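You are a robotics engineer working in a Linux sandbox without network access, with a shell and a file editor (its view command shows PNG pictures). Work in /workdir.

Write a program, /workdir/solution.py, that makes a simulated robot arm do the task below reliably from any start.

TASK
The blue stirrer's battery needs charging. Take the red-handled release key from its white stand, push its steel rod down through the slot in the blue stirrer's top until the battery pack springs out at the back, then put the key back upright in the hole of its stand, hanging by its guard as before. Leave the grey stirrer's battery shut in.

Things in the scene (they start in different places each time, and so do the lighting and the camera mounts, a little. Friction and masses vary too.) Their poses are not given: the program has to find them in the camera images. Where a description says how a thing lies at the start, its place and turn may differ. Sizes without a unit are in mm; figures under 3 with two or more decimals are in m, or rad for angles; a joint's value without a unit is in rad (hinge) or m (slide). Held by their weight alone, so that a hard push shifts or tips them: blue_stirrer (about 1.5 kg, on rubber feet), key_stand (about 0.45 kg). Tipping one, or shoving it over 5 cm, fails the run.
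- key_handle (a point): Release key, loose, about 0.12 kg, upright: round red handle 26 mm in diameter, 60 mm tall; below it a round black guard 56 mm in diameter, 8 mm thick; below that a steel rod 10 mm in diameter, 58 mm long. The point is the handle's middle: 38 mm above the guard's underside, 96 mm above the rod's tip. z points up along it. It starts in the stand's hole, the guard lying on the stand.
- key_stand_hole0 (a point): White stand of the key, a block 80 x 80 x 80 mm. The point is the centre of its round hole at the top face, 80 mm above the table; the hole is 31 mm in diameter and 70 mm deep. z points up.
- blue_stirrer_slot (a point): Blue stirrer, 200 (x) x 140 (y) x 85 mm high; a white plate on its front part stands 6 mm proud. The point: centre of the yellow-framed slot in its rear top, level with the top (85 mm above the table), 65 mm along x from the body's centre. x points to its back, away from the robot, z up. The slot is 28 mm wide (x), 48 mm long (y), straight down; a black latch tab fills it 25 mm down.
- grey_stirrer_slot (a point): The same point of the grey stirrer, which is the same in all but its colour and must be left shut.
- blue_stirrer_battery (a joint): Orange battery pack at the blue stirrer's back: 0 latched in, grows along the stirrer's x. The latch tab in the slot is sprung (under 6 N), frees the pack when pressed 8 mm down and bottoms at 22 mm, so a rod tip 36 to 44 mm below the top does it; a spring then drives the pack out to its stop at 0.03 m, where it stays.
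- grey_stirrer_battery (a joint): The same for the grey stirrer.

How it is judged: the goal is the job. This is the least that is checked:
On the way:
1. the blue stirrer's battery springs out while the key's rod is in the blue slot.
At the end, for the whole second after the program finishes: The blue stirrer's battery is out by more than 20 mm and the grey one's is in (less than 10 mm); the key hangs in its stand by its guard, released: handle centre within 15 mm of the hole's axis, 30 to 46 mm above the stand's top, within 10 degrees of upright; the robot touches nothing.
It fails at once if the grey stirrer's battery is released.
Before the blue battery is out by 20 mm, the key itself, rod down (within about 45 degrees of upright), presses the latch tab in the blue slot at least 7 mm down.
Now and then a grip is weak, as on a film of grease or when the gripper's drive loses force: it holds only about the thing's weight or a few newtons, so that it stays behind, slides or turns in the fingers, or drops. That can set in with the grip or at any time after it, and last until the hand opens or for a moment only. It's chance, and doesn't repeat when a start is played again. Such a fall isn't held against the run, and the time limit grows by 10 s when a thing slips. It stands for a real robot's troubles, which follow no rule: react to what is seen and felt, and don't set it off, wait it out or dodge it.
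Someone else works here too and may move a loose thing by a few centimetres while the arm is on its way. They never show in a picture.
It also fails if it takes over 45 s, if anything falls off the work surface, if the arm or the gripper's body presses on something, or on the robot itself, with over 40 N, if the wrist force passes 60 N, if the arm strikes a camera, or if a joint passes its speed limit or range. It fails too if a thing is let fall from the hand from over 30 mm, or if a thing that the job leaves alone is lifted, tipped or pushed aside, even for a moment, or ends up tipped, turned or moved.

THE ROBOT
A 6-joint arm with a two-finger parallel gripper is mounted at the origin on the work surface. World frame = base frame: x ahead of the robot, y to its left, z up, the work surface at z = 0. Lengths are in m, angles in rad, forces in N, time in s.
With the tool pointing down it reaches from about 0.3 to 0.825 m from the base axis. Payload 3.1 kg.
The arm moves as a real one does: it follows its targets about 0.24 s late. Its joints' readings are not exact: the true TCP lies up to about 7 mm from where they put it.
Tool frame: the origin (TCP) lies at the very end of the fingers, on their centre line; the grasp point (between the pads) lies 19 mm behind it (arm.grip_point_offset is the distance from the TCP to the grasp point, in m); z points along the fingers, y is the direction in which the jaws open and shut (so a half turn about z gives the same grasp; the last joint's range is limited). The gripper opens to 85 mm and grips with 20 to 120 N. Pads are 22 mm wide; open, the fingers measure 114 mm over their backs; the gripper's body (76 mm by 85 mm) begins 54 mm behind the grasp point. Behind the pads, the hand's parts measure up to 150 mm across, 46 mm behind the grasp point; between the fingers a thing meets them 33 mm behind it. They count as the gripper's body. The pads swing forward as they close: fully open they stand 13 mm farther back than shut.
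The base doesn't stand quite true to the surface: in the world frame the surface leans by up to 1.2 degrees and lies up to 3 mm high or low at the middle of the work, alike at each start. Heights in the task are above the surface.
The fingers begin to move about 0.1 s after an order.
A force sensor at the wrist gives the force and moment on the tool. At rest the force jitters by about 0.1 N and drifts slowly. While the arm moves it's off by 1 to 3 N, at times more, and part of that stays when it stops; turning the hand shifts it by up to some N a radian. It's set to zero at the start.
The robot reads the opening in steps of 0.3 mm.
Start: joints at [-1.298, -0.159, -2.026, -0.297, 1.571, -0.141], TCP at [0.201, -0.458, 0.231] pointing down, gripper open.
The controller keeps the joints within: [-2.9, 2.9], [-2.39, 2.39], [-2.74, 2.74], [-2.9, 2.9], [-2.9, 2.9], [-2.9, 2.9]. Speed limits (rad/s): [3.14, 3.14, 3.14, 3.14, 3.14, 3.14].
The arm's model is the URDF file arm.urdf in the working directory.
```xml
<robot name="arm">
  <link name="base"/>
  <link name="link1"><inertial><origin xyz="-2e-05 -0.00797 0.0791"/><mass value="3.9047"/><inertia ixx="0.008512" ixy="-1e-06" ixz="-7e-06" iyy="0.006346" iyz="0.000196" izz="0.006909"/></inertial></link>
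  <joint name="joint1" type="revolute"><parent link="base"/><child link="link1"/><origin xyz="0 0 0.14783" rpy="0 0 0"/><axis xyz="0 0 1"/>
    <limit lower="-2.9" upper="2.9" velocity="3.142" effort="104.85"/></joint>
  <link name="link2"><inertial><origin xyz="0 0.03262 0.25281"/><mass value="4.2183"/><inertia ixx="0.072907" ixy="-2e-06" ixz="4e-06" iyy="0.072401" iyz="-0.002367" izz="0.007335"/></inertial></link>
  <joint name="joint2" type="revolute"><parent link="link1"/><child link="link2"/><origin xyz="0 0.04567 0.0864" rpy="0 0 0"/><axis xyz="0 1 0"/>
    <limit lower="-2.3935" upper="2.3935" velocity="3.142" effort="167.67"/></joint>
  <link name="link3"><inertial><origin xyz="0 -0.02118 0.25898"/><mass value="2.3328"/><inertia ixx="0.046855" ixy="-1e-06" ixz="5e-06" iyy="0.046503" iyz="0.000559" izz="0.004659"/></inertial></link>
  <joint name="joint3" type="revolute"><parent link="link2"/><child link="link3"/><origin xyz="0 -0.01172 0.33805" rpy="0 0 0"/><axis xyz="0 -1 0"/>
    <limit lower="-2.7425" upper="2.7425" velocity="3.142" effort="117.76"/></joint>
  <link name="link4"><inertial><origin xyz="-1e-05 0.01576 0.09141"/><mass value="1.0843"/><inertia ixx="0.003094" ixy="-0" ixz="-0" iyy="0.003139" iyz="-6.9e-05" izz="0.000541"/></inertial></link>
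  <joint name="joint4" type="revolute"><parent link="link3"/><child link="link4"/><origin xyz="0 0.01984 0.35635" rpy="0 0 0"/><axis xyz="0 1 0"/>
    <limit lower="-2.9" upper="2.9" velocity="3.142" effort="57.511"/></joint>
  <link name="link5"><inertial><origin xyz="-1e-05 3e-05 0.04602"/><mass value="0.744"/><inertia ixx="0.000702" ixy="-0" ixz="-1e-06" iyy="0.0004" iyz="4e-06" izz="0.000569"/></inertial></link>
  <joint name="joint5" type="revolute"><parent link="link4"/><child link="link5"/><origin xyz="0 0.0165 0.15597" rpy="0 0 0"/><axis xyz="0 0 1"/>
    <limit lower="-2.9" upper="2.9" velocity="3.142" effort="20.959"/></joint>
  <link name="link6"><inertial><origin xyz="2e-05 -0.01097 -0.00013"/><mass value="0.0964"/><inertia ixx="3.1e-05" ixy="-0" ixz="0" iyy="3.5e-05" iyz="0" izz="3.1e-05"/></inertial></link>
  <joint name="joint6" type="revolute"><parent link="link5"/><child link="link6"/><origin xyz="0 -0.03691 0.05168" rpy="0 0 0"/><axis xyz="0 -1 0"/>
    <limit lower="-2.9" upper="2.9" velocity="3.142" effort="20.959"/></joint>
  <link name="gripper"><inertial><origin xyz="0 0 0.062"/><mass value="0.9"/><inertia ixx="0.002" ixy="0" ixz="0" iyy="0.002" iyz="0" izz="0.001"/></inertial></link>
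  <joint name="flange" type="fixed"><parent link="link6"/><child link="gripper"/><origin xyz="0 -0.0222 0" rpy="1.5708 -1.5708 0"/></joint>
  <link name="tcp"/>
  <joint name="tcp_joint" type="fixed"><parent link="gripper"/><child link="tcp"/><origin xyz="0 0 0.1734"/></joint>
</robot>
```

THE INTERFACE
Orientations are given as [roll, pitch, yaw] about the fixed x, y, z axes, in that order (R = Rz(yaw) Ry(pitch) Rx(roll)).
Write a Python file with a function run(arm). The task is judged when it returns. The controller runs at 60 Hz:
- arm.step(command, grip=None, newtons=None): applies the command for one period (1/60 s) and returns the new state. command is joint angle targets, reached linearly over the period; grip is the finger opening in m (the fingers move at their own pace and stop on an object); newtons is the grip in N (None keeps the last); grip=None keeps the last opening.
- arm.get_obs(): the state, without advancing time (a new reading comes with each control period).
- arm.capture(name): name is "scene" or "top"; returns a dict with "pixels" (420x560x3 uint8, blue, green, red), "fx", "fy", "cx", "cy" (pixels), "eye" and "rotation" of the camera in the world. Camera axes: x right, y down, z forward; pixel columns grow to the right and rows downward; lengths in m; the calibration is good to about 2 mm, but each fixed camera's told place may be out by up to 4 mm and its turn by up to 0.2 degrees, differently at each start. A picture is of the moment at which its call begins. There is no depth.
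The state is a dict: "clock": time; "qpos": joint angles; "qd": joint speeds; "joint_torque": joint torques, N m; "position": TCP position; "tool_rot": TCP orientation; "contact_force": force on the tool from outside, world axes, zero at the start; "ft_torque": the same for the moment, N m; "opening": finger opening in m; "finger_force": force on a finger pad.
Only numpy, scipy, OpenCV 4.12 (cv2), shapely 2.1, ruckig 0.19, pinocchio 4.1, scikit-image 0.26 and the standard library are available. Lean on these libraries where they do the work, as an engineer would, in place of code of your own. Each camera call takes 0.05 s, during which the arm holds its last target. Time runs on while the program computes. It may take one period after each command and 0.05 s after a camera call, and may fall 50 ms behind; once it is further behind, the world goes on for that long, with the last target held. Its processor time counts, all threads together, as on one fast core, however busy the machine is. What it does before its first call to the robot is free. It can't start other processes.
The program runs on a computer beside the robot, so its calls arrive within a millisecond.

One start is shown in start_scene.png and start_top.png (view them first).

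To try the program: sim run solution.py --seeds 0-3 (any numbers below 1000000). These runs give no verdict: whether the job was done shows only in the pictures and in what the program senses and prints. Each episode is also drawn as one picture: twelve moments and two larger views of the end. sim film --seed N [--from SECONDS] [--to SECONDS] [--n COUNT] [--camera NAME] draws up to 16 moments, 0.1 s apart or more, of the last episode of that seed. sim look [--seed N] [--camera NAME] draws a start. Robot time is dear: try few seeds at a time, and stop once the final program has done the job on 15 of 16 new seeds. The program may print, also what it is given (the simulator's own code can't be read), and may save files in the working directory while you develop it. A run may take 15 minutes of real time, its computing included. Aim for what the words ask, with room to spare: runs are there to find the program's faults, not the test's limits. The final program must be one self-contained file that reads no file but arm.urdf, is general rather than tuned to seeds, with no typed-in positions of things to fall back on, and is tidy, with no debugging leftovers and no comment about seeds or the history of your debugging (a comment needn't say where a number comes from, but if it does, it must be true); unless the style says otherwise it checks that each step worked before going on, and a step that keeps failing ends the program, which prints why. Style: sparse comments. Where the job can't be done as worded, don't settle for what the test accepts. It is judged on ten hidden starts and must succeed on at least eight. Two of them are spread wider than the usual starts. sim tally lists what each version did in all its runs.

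View /workdir/start_scene.png

View /workdir/start_top.png

```bash
cd /workdir; ls -la; sim --help; sim run --help; sim look --help; sim film --help; nproc; cat arm.urdf | head -5; which python python3; python3 -c "import cv2, pinocchio, ruckig; print('ok')"
```

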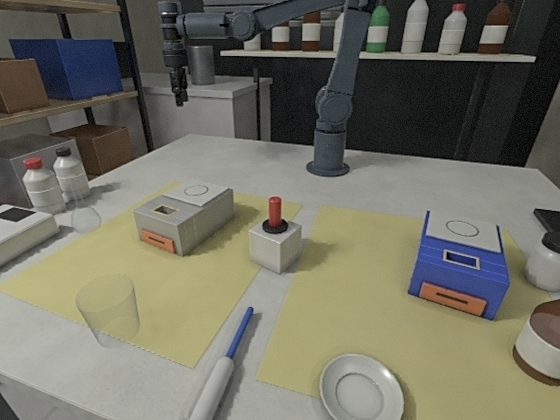

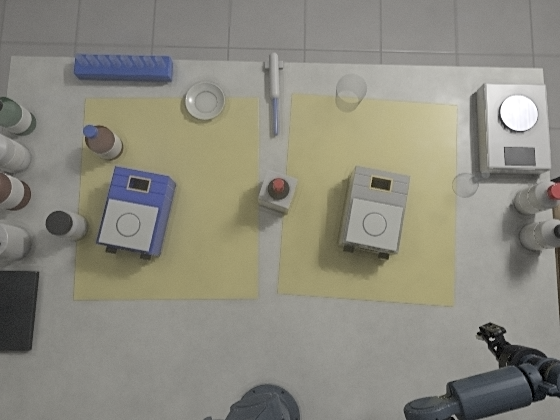

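```text
total 632
drwxr-xr-x  3 agent agent   4096 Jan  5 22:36 .
drwxr-xr-x 23 root  root    4096 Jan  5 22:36 ..
-rw-r--r--  1 agent agent   3044 Jan  1  1970 arm.urdf
drwxr-xr-x  2 agent agent   4096 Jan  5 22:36 pics
-rw-r--r--  1 agent agent 333747 Jan  1  1970 start_scene.png
-rw-r--r--  1 agent agent 292830 Jan  1  1970 start_top.png
usage: sim [-h] {run,look,film,tally} ...

positional arguments:
  {run,look,film,tally}

options:
  -h, --help            show this help message and exit
usage: sim run [-h] [--seeds SEEDS] [--film] program

positional arguments:
  program

options:
  -h, --help     show this help message and exit
  --seeds SEEDS
  --film
usage: sim look [-h] [--seed SEED] [--camera CAMERA]

options:
  -h, --help       show this help message and exit
  --seed SEED
  --camera CAMERA
usage: sim film [-h] [--seed SEED] [--from START] [--to STOP] [--n N]
                [--camera CAMERA]

options:
  -h, --help       show this help message and exit
  --seed SEED
  --from START
  --to STOP
  --n N
  --camera CAMERA
4
<robot name="arm">
  <link name="base"/>
  <link name="link1"><inertial><origin xyz="-2e-05 -0.00797 0.0791"/><mass value="3.9047"/><inertia ixx="0.008512" ixy="-1e-06" ixz="-7e-06" iyy="0.006346" iyz="0.000196" izz="0.006909"/></inertial></link>
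  <joint name="joint1" type="revolute"><parent link="base"/><child link="link1"/><origin xyz="0 0 0.14783" rpy="0 0 0"/><axis xyz="0 0 1"/>
    <limit lower="-2.9" upper="2.9" velocity="3.142" effort="104.85"/></joint>
/bin/python
/bin/python3
ok
```

```bash
cd /workdir; mkdir -p dev; cat > dev/cap.py <<'E'
import numpy as np, pickle, os, time
def run(arm):
    o=arm.get_obs()
    d={n:[arm.capture(n) for _ in range(3)] for n in ("top","scene")}
    d['obs']=o
    print(o, [a for a in dir(arm) if not a.startswith('_')], arm.grip_point_offset)
    for n in ("top","scene"):
        print({k:v for k,v in d[n][0].items() if k!='pixels'})
    name="dev/cap_%.5f.pkl"%d['top'][0]['eye'][0]
    print(name, os.getcwd())
    pickle.dump(d,open(name,"wb"))
E
time sim run dev/cap.py --seeds 0-3; ls dev pics; time sim look --seed 5
```

```text
seed 0: ran (1.6 s)
  peaks (forces smoothed over 0.04 s; joint_speed as a share of its limit): {'wrist_N': 0.04, 'joint_speed': 0.0}
  printed:
    {'clock': 0.0, 'qpos': array([-1.30115433, -0.1585058 , -2.03285606, -0.28926473,  1.57376428,
           -0.14106552]), 'qd': array([ 1.34434876e-03, -9.50306485e-04, -3.39735666e-04,  2.16160741e-04,
            1.68432721e-04, -8.91766258e-05]), 'joint_torque': array([ 1.54246809e-01, -2.36123234e+01,  1.82327303e+01, -4.46201862e+00,
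           -8.24537593e-04,  1.35465500e-02]), 'position': array([ 0.19921249, -0.45435554,  0.22607216]), 'tool_rot': array([-3.13664503,  0.01372997, -1.16007605]), 'contact_force': array([0., 0., 0.]), 'ft_torque': array([-3.67536797e-05, -5.17136016e-04,  3.12820954e-04]), 'finger_force': 0.0, 'opening': 0.08526} ['MotionError', 'capture', 'get_obs', 'grip_point_offset', 'step'] 0.0187
    {'fx': 471.2610927234651, 'fy': 471.2610927234651, 'cx': 280.4658387752791, 'cy': 211.1839098100706, 'eye': array([ 0.33180358, -0.03576526,  1.2185582 ]), 'rotation': array([-2.9743041 , -0.00729316, -1.57665266])}
    {'fx': 310.13445010299915, 'fy': 310.13445010299915, 'cx': 278.0160033210467, 'cy': 205.21829112776658, 'eye': array([1.09882809, 0.15875342, 0.4476554 ]), 'rotation': array([-2.10227408, -0.00304256,  1.88415077])}
    dev/cap_0.33180.pkl /workdir
seed 1: ran (1.6 s)
  peaks (forces smoothed over 0.04 s; joint_speed as a share of its limit): {'wrist_N': 0.04, 'joint_speed': 0.0}
  printed:
    {'clock': 0.0, 'qpos': array([-1.30112367, -0.1584777 , -2.03289883, -0.28929526,  1.57377294,
           -0.14098441]), 'qd': array([ 0.00093236, -0.00065988, -0.00025186,  0.00043932,  0.00131488,
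            0.00043066]), 'joint_torque': array([  0.16161661, -23.65688856,  18.24955072,  -4.45697157,
             0.03673031,   0.03160054]), 'position': array([ 0.19922632, -0.4543415 ,  0.22604132]), 'tool_rot': array([-3.1366319 ,  0.01376909, -1.16012643]), 'contact_force': array([0., 0., 0.]), 'ft_torque': array([0.0059939 , 0.0039957 , 0.00225857]), 'finger_force': 0.0, 'opening': 0.08526} ['MotionError', 'capture', 'get_obs', 'grip_point_offset', 'step'] 0.0187
    {'fx': 471.2610927234651, 'fy': 471.2610927234651, 'cx': 280.4658387752791, 'cy': 211.1839098100706, 'eye': array([ 0.31601545, -0.02614182,  1.24189744]), 'rotation': array([-2.9669127 , -0.00353972, -1.59106858])}
    {'fx': 310.13445010299915, 'fy': 310.13445010299915, 'cx': 278.0160033210467, 'cy': 205.21829112776658, 'eye': array([1.10096571, 0.13431292, 0.41287205]), 'rotation': array([-2.06500301, -0.00255786,  1.83324498])}
    dev/cap_0.31602.pkl /workdir
seed 2: ran (1.6 s)
  peaks (forces smoothed over 0.04 s; joint_speed as a share of its limit): {'wrist_N': 0.04, 'joint_speed': 0.0}
  printed:
    {'clock': 0.0, 'qpos': array([-1.30108239, -0.15847665, -2.03287911, -0.28926759,  1.57373958,
           -0.14095981]), 'qd': array([ 0.00085806, -0.00103185,  0.00063575,  0.00067907,  0.0010262 ,
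           -0.00052725]), 'joint_torque': array([ 1.54368897e-01, -2.36868457e+01,  1.82314022e+01, -4.46269612e+00,
            2.25921889e-03, -2.45281590e-02]), 'position': array([ 0.19923765, -0.45433556,  0.22604587]), 'tool_rot': array([-3.136664  ,  0.0137828 , -1.16010972]), 'contact_force': array([0., 0., 0.]), 'ft_torque': array([-9.20131729e-05,  8.70782788e-04,  6.56651598e-04]), 'finger_force': 0.0, 'opening': 0.08526} ['MotionError', 'capture', 'get_obs', 'grip_point_offset', 'step'] 0.0187
    {'fx': 471.2610927234651, 'fy': 471.2610927234651, 'cx': 280.4658387752791, 'cy': 211.1839098100706, 'eye': array([ 0.32555505, -0.00868644,  1.24639444]), 'rotation': array([-2.97265125, -0.03338881, -1.55830989])}
    {'fx': 310.13445010299915, 'fy': 310.13445010299915, 'cx': 278.0160033210467, 'cy': 205.21829112776658, 'eye': array([1.11810303, 0.1646152 , 0.43434461]), 'rotation': array([-2.08175151,  0.02595468,  1.89590449])}
    dev/cap_0.32556.pkl /workdir
seed 3: ran (1.6 s)
  peaks (forces smoothed over 0.04 s; joint_speed as a share of its limit): {'wrist_N': 0.04, 'joint_speed': 0.0}
  printed:
    {'clock': 0.0, 'qpos': array([-1.30111213, -0.15848217, -2.03290973, -0.28927108,  1.57381422,
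           -0.14100057]), 'qd': array([ 0.00075994, -0.00046723,  0.00032209,  0.00079767,  0.00054751,
           -0.00038734]), 'joint_torque': array([ 1.25924481e-01, -2.37371767e+01,  1.82237458e+01, -4.42456816e+00,
            1.82964339e-02, -4.92118473e-03]), 'position': array([ 0.19923831, -0.4543276 ,  0.22603267]), 'tool_rot': array([-3.13658651,  0.01379353, -1.16009871]), 'contact_force': array([0., 0., 0.]), 'ft_torque': array([-0.00471867,  0.00073907,  0.00359716]), 'finger_force': 0.0, 'opening': 0.08526} ['MotionError', 'capture', 'get_obs', 'grip_point_offset', 'step'] 0.0187
    {'fx': 471.2610927234651, 'fy': 471.2610927234651, 'cx': 280.4658387752791, 'cy': 211.1839098100706, 'eye': array([ 0.33986391, -0.02481447,  1.24550904]), 'rotation': array([-3.0008749e+00,  2.7475405e-03, -1.5477109e+00])}
    {'fx': 310.13445010299915, 'fy': 310.13445010299915, 'cx': 278.0160033210467, 'cy': 205.21829112776658, 'eye': array([1.11728673, 0.14734697, 0.43649282]), 'rotation': array([-2.09025487,  0.00992546,  1.87415799])}
    dev/cap_0.33986.pkl /workdir
4 run
dev:
cap.py
cap_0.31602.pkl
cap_0.32556.pkl
cap_0.33180.pkl
cap_0.33986.pkl

pics:
picture: /workdir/pics/look_1.png

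real	0m7.981s
user	0m0.038s
sys	0m0.000s

real	0m2.462s
user	0m0.033s
sys	0m0.016s
```

```bash
cd /workdir; sim run dev/cap.py --seeds 4-15 | grep pkl; python -c "
import cv2,glob,pickle,numpy as np,os
fs=sorted(glob.glob('dev/cap_*.pkl'),key=os.path.getmtime)
print(fs, cv2.imread('pics/look_1.png').shape)
D=[pickle.load(open(f,'rb')) for f in fs]
for n in ('top','scene'):
    I=[d[n][0]['pixels'] for d in D]
    cv2.imwrite(f'dev/m_{n}.png',np.vstack([np.hstack(I[i:i+4]) for i in range(0,16,4)]))
"
```

View /workdir/dev/m_top.png

View /workdir/dev/m_scene.png

```text
    dev/cap_0.31816.pkl /workdir
    dev/cap_0.32669.pkl /workdir
    dev/cap_0.35445.pkl /workdir
    dev/cap_0.31551.pkl /workdir
    dev/cap_0.34631.pkl /workdir
    dev/cap_0.32498.pkl /workdir
    dev/cap_0.35264.pkl /workdir
    dev/cap_0.32397.pkl /workdir
    dev/cap_0.33535.pkl /workdir
    dev/cap_0.35097.pkl /workdir
    dev/cap_0.34729.pkl /workdir
    dev/cap_0.32220.pkl /workdir
['dev/cap_0.31602.pkl', 'dev/cap_0.33180.pkl', 'dev/cap_0.32556.pkl', 'dev/cap_0.33986.pkl', 'dev/cap_0.32669.pkl', 'dev/cap_0.35445.pkl', 'dev/cap_0.31551.pkl', 'dev/cap_0.31816.pkl', 'dev/cap_0.35264.pkl', 'dev/cap_0.32498.pkl', 'dev/cap_0.34631.pkl', 'dev/cap_0.32397.pkl', 'dev/cap_0.33535.pkl', 'dev/cap_0.35097.pkl', 'dev/cap_0.34729.pkl', 'dev/cap_0.32220.pkl'] (420, 560, 3)
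```

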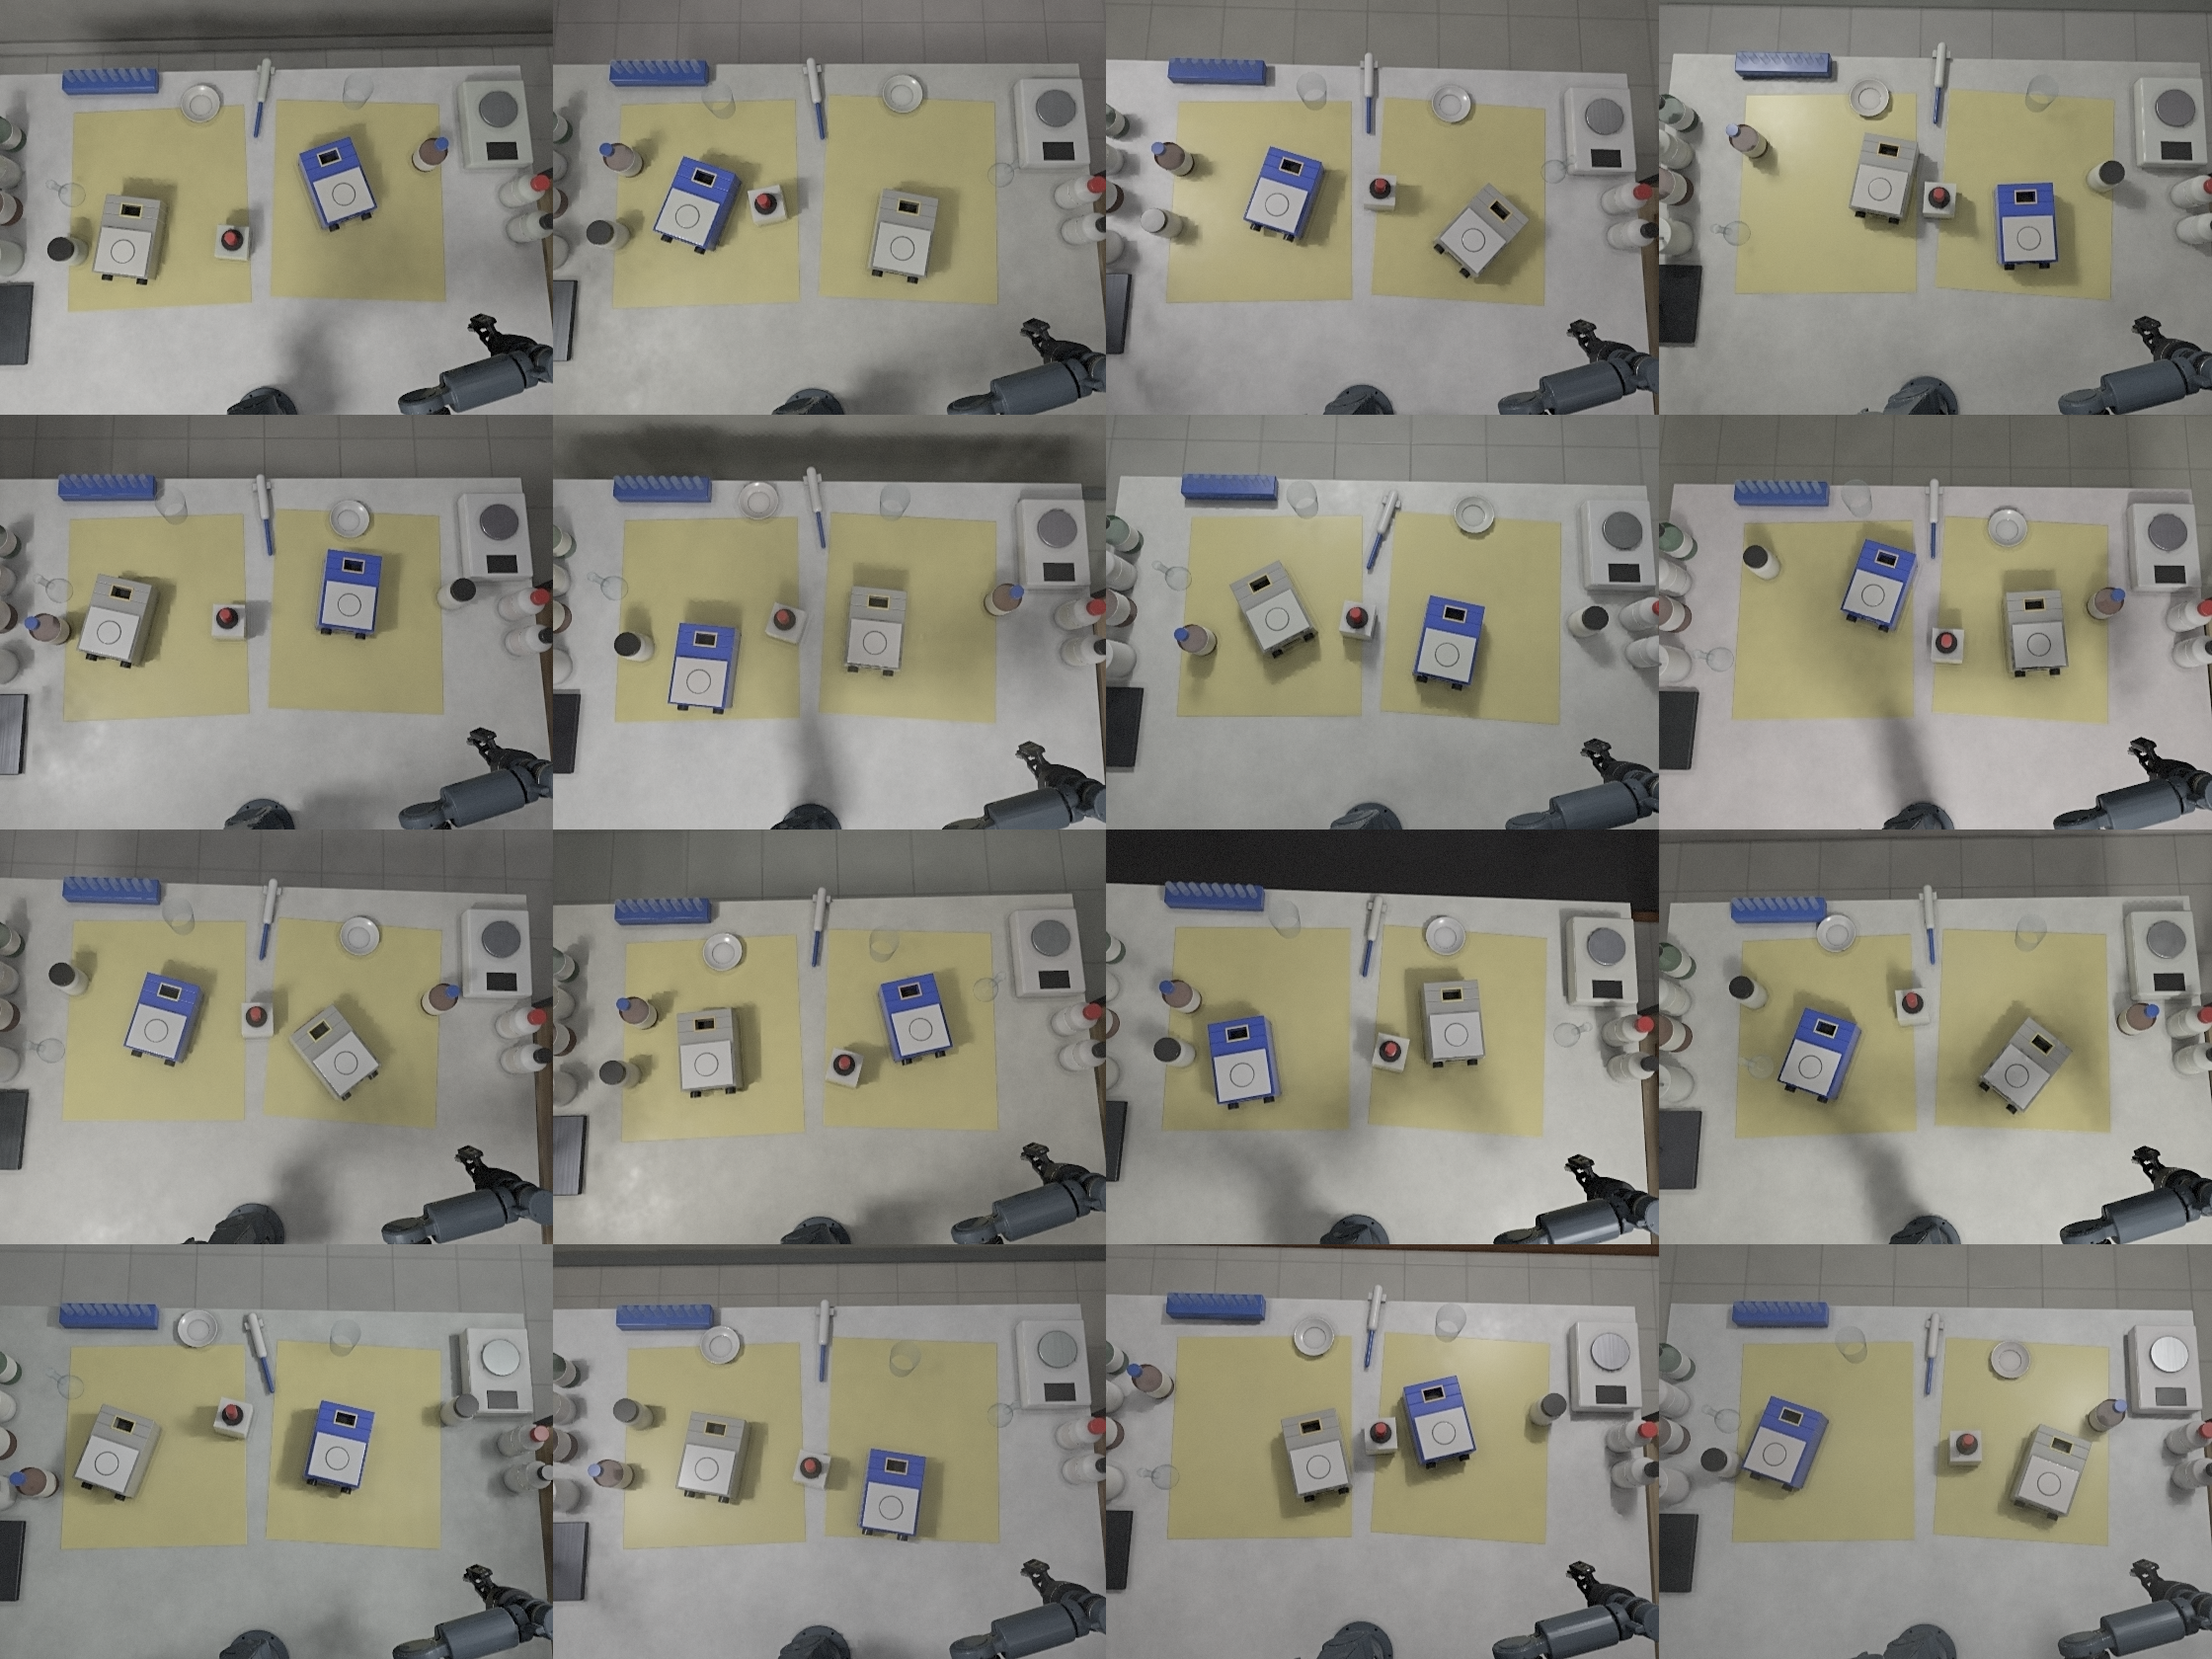

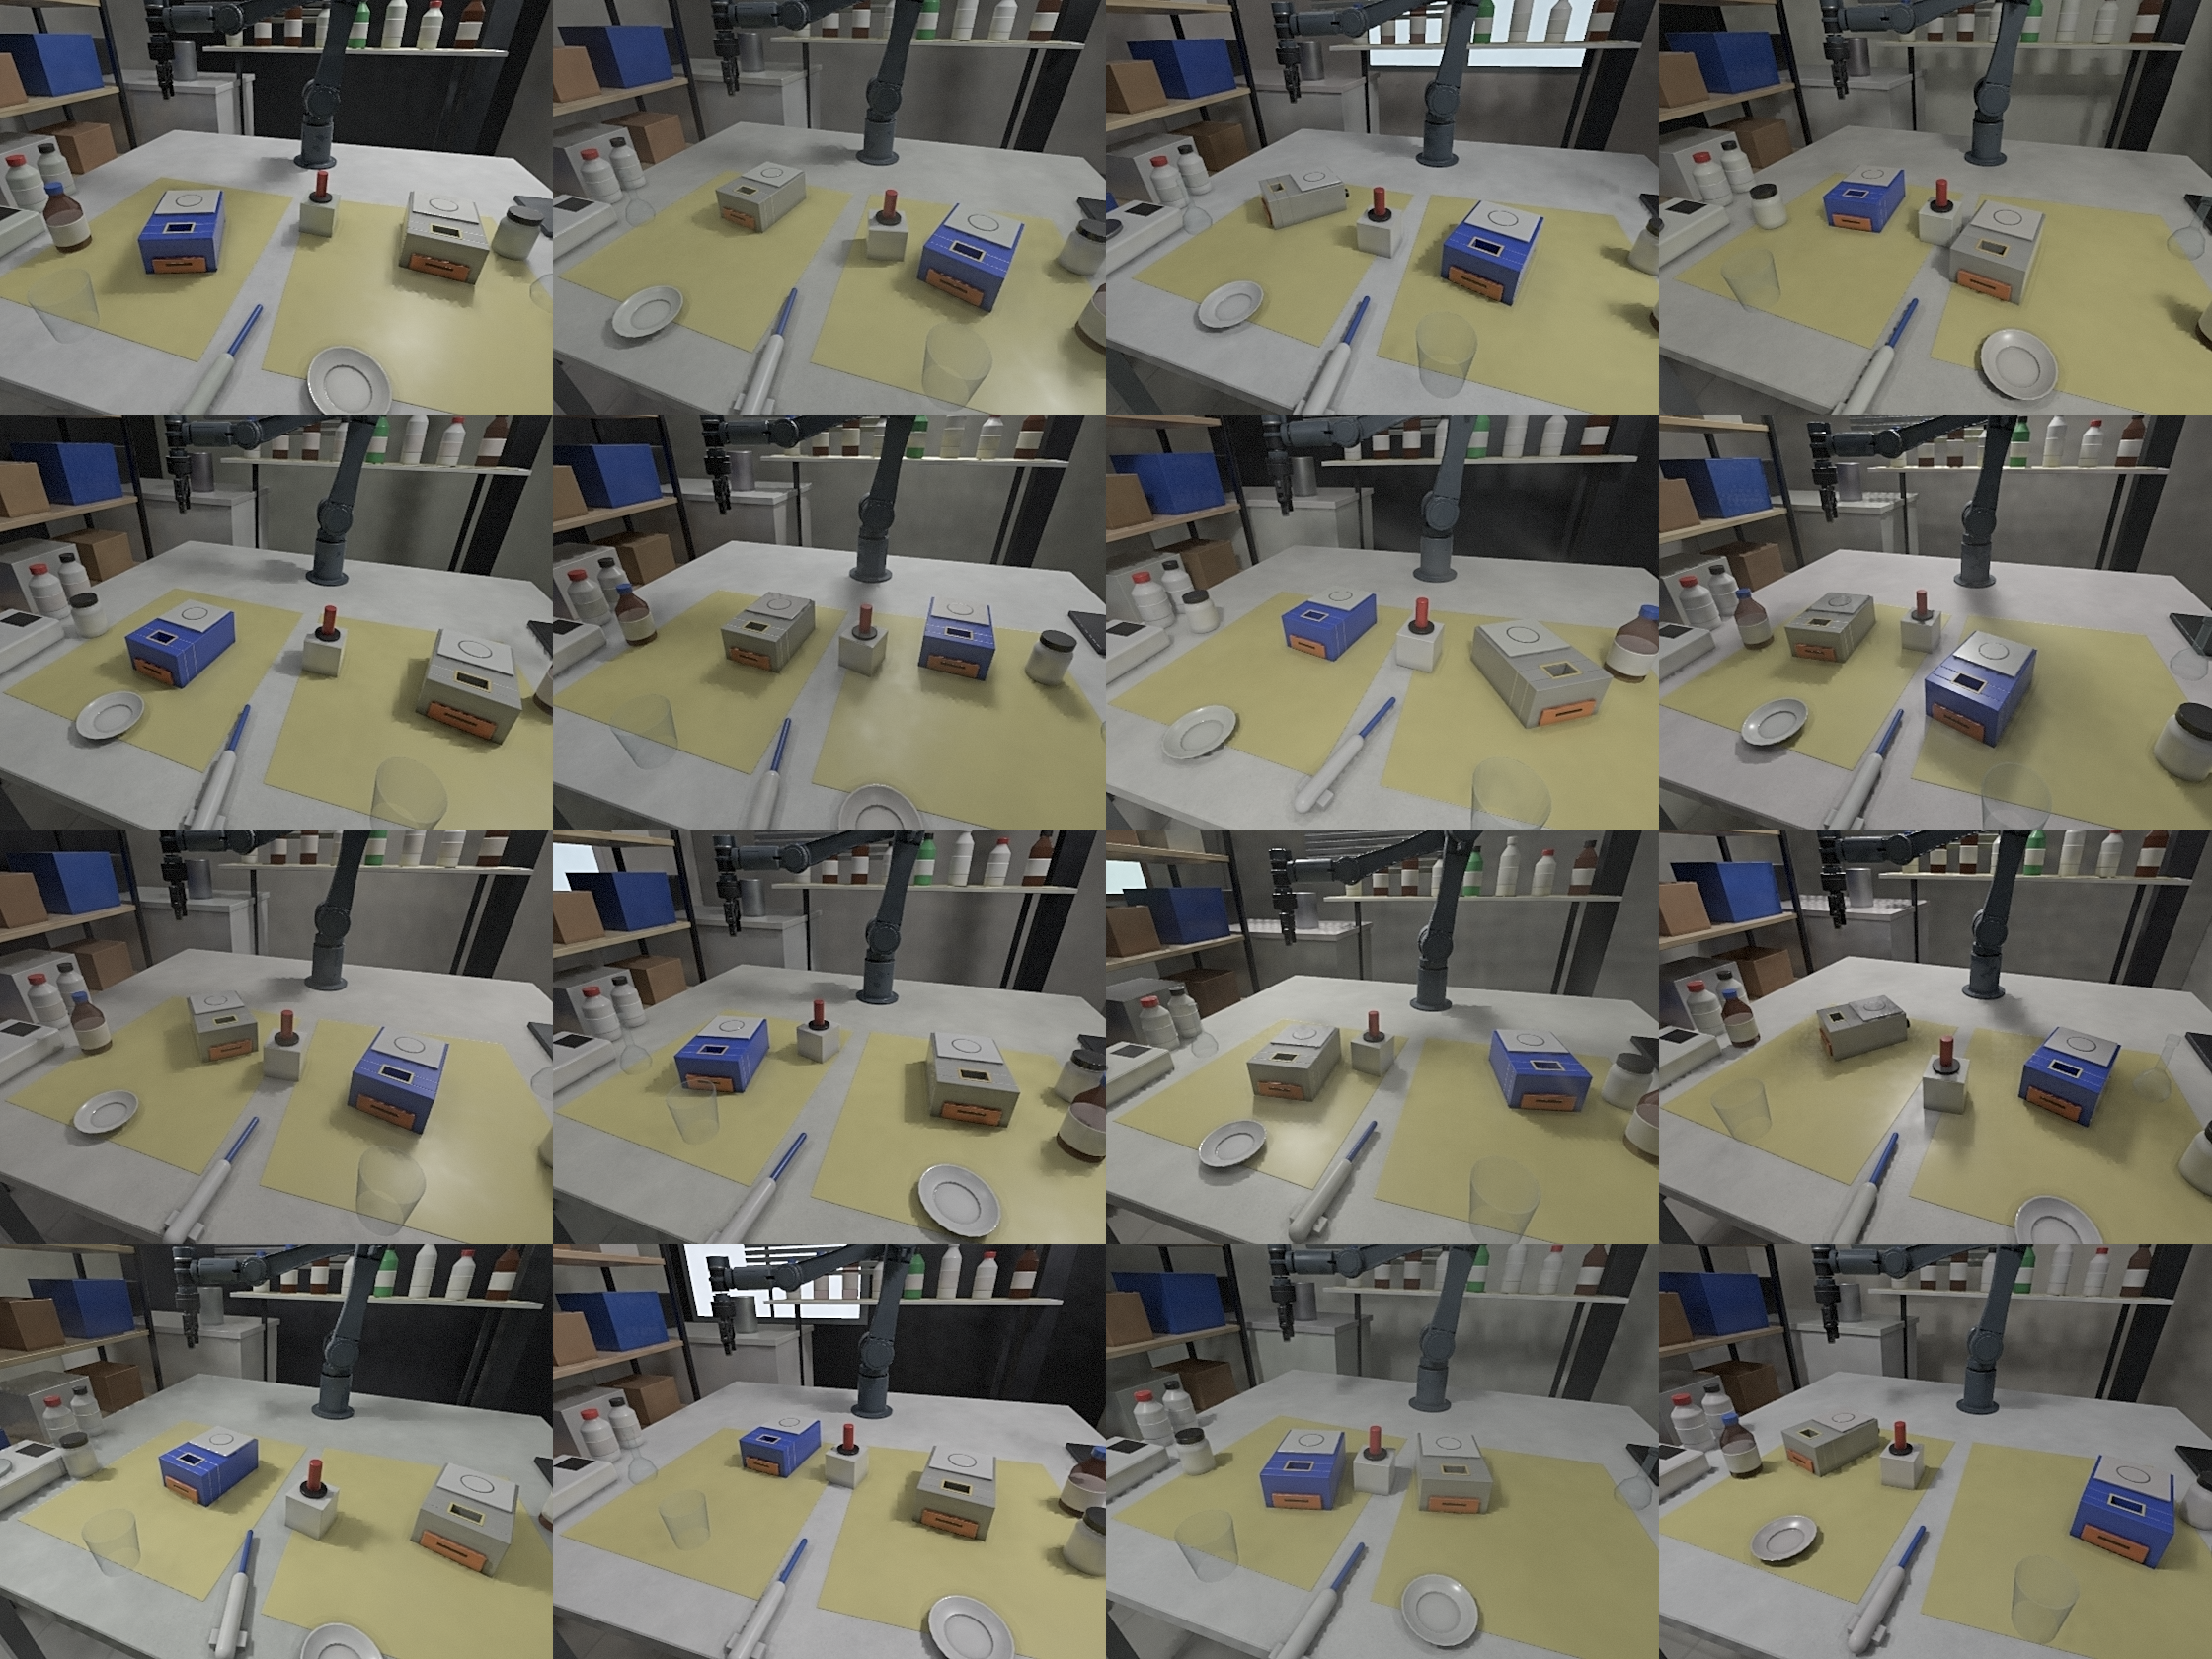

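```bash
cd /workdir; cat > dev/zoom.py <<'E'
import cv2,glob,pickle,numpy as np,os
fs=sorted(glob.glob('dev/cap_*.pkl'),key=os.path.getmtime)
D=[pickle.load(open(f,'rb')) for f in fs]
def z(i,n,x,y): return cv2.resize(D[i][n][0]['pixels'][y:y+130,x:x+190],None,fx=5,fy=5,interpolation=cv2.INTER_NEAREST)
cv2.imwrite('dev/z.png',np.vstack([np.hstack([z(1,'top',80,140),z(1,'scene',300,185)]),np.hstack([z(5,'top',100,175),z(5,'scene',280,170)])]))
E
python dev/zoom.py
```

View /workdir/dev/z.png

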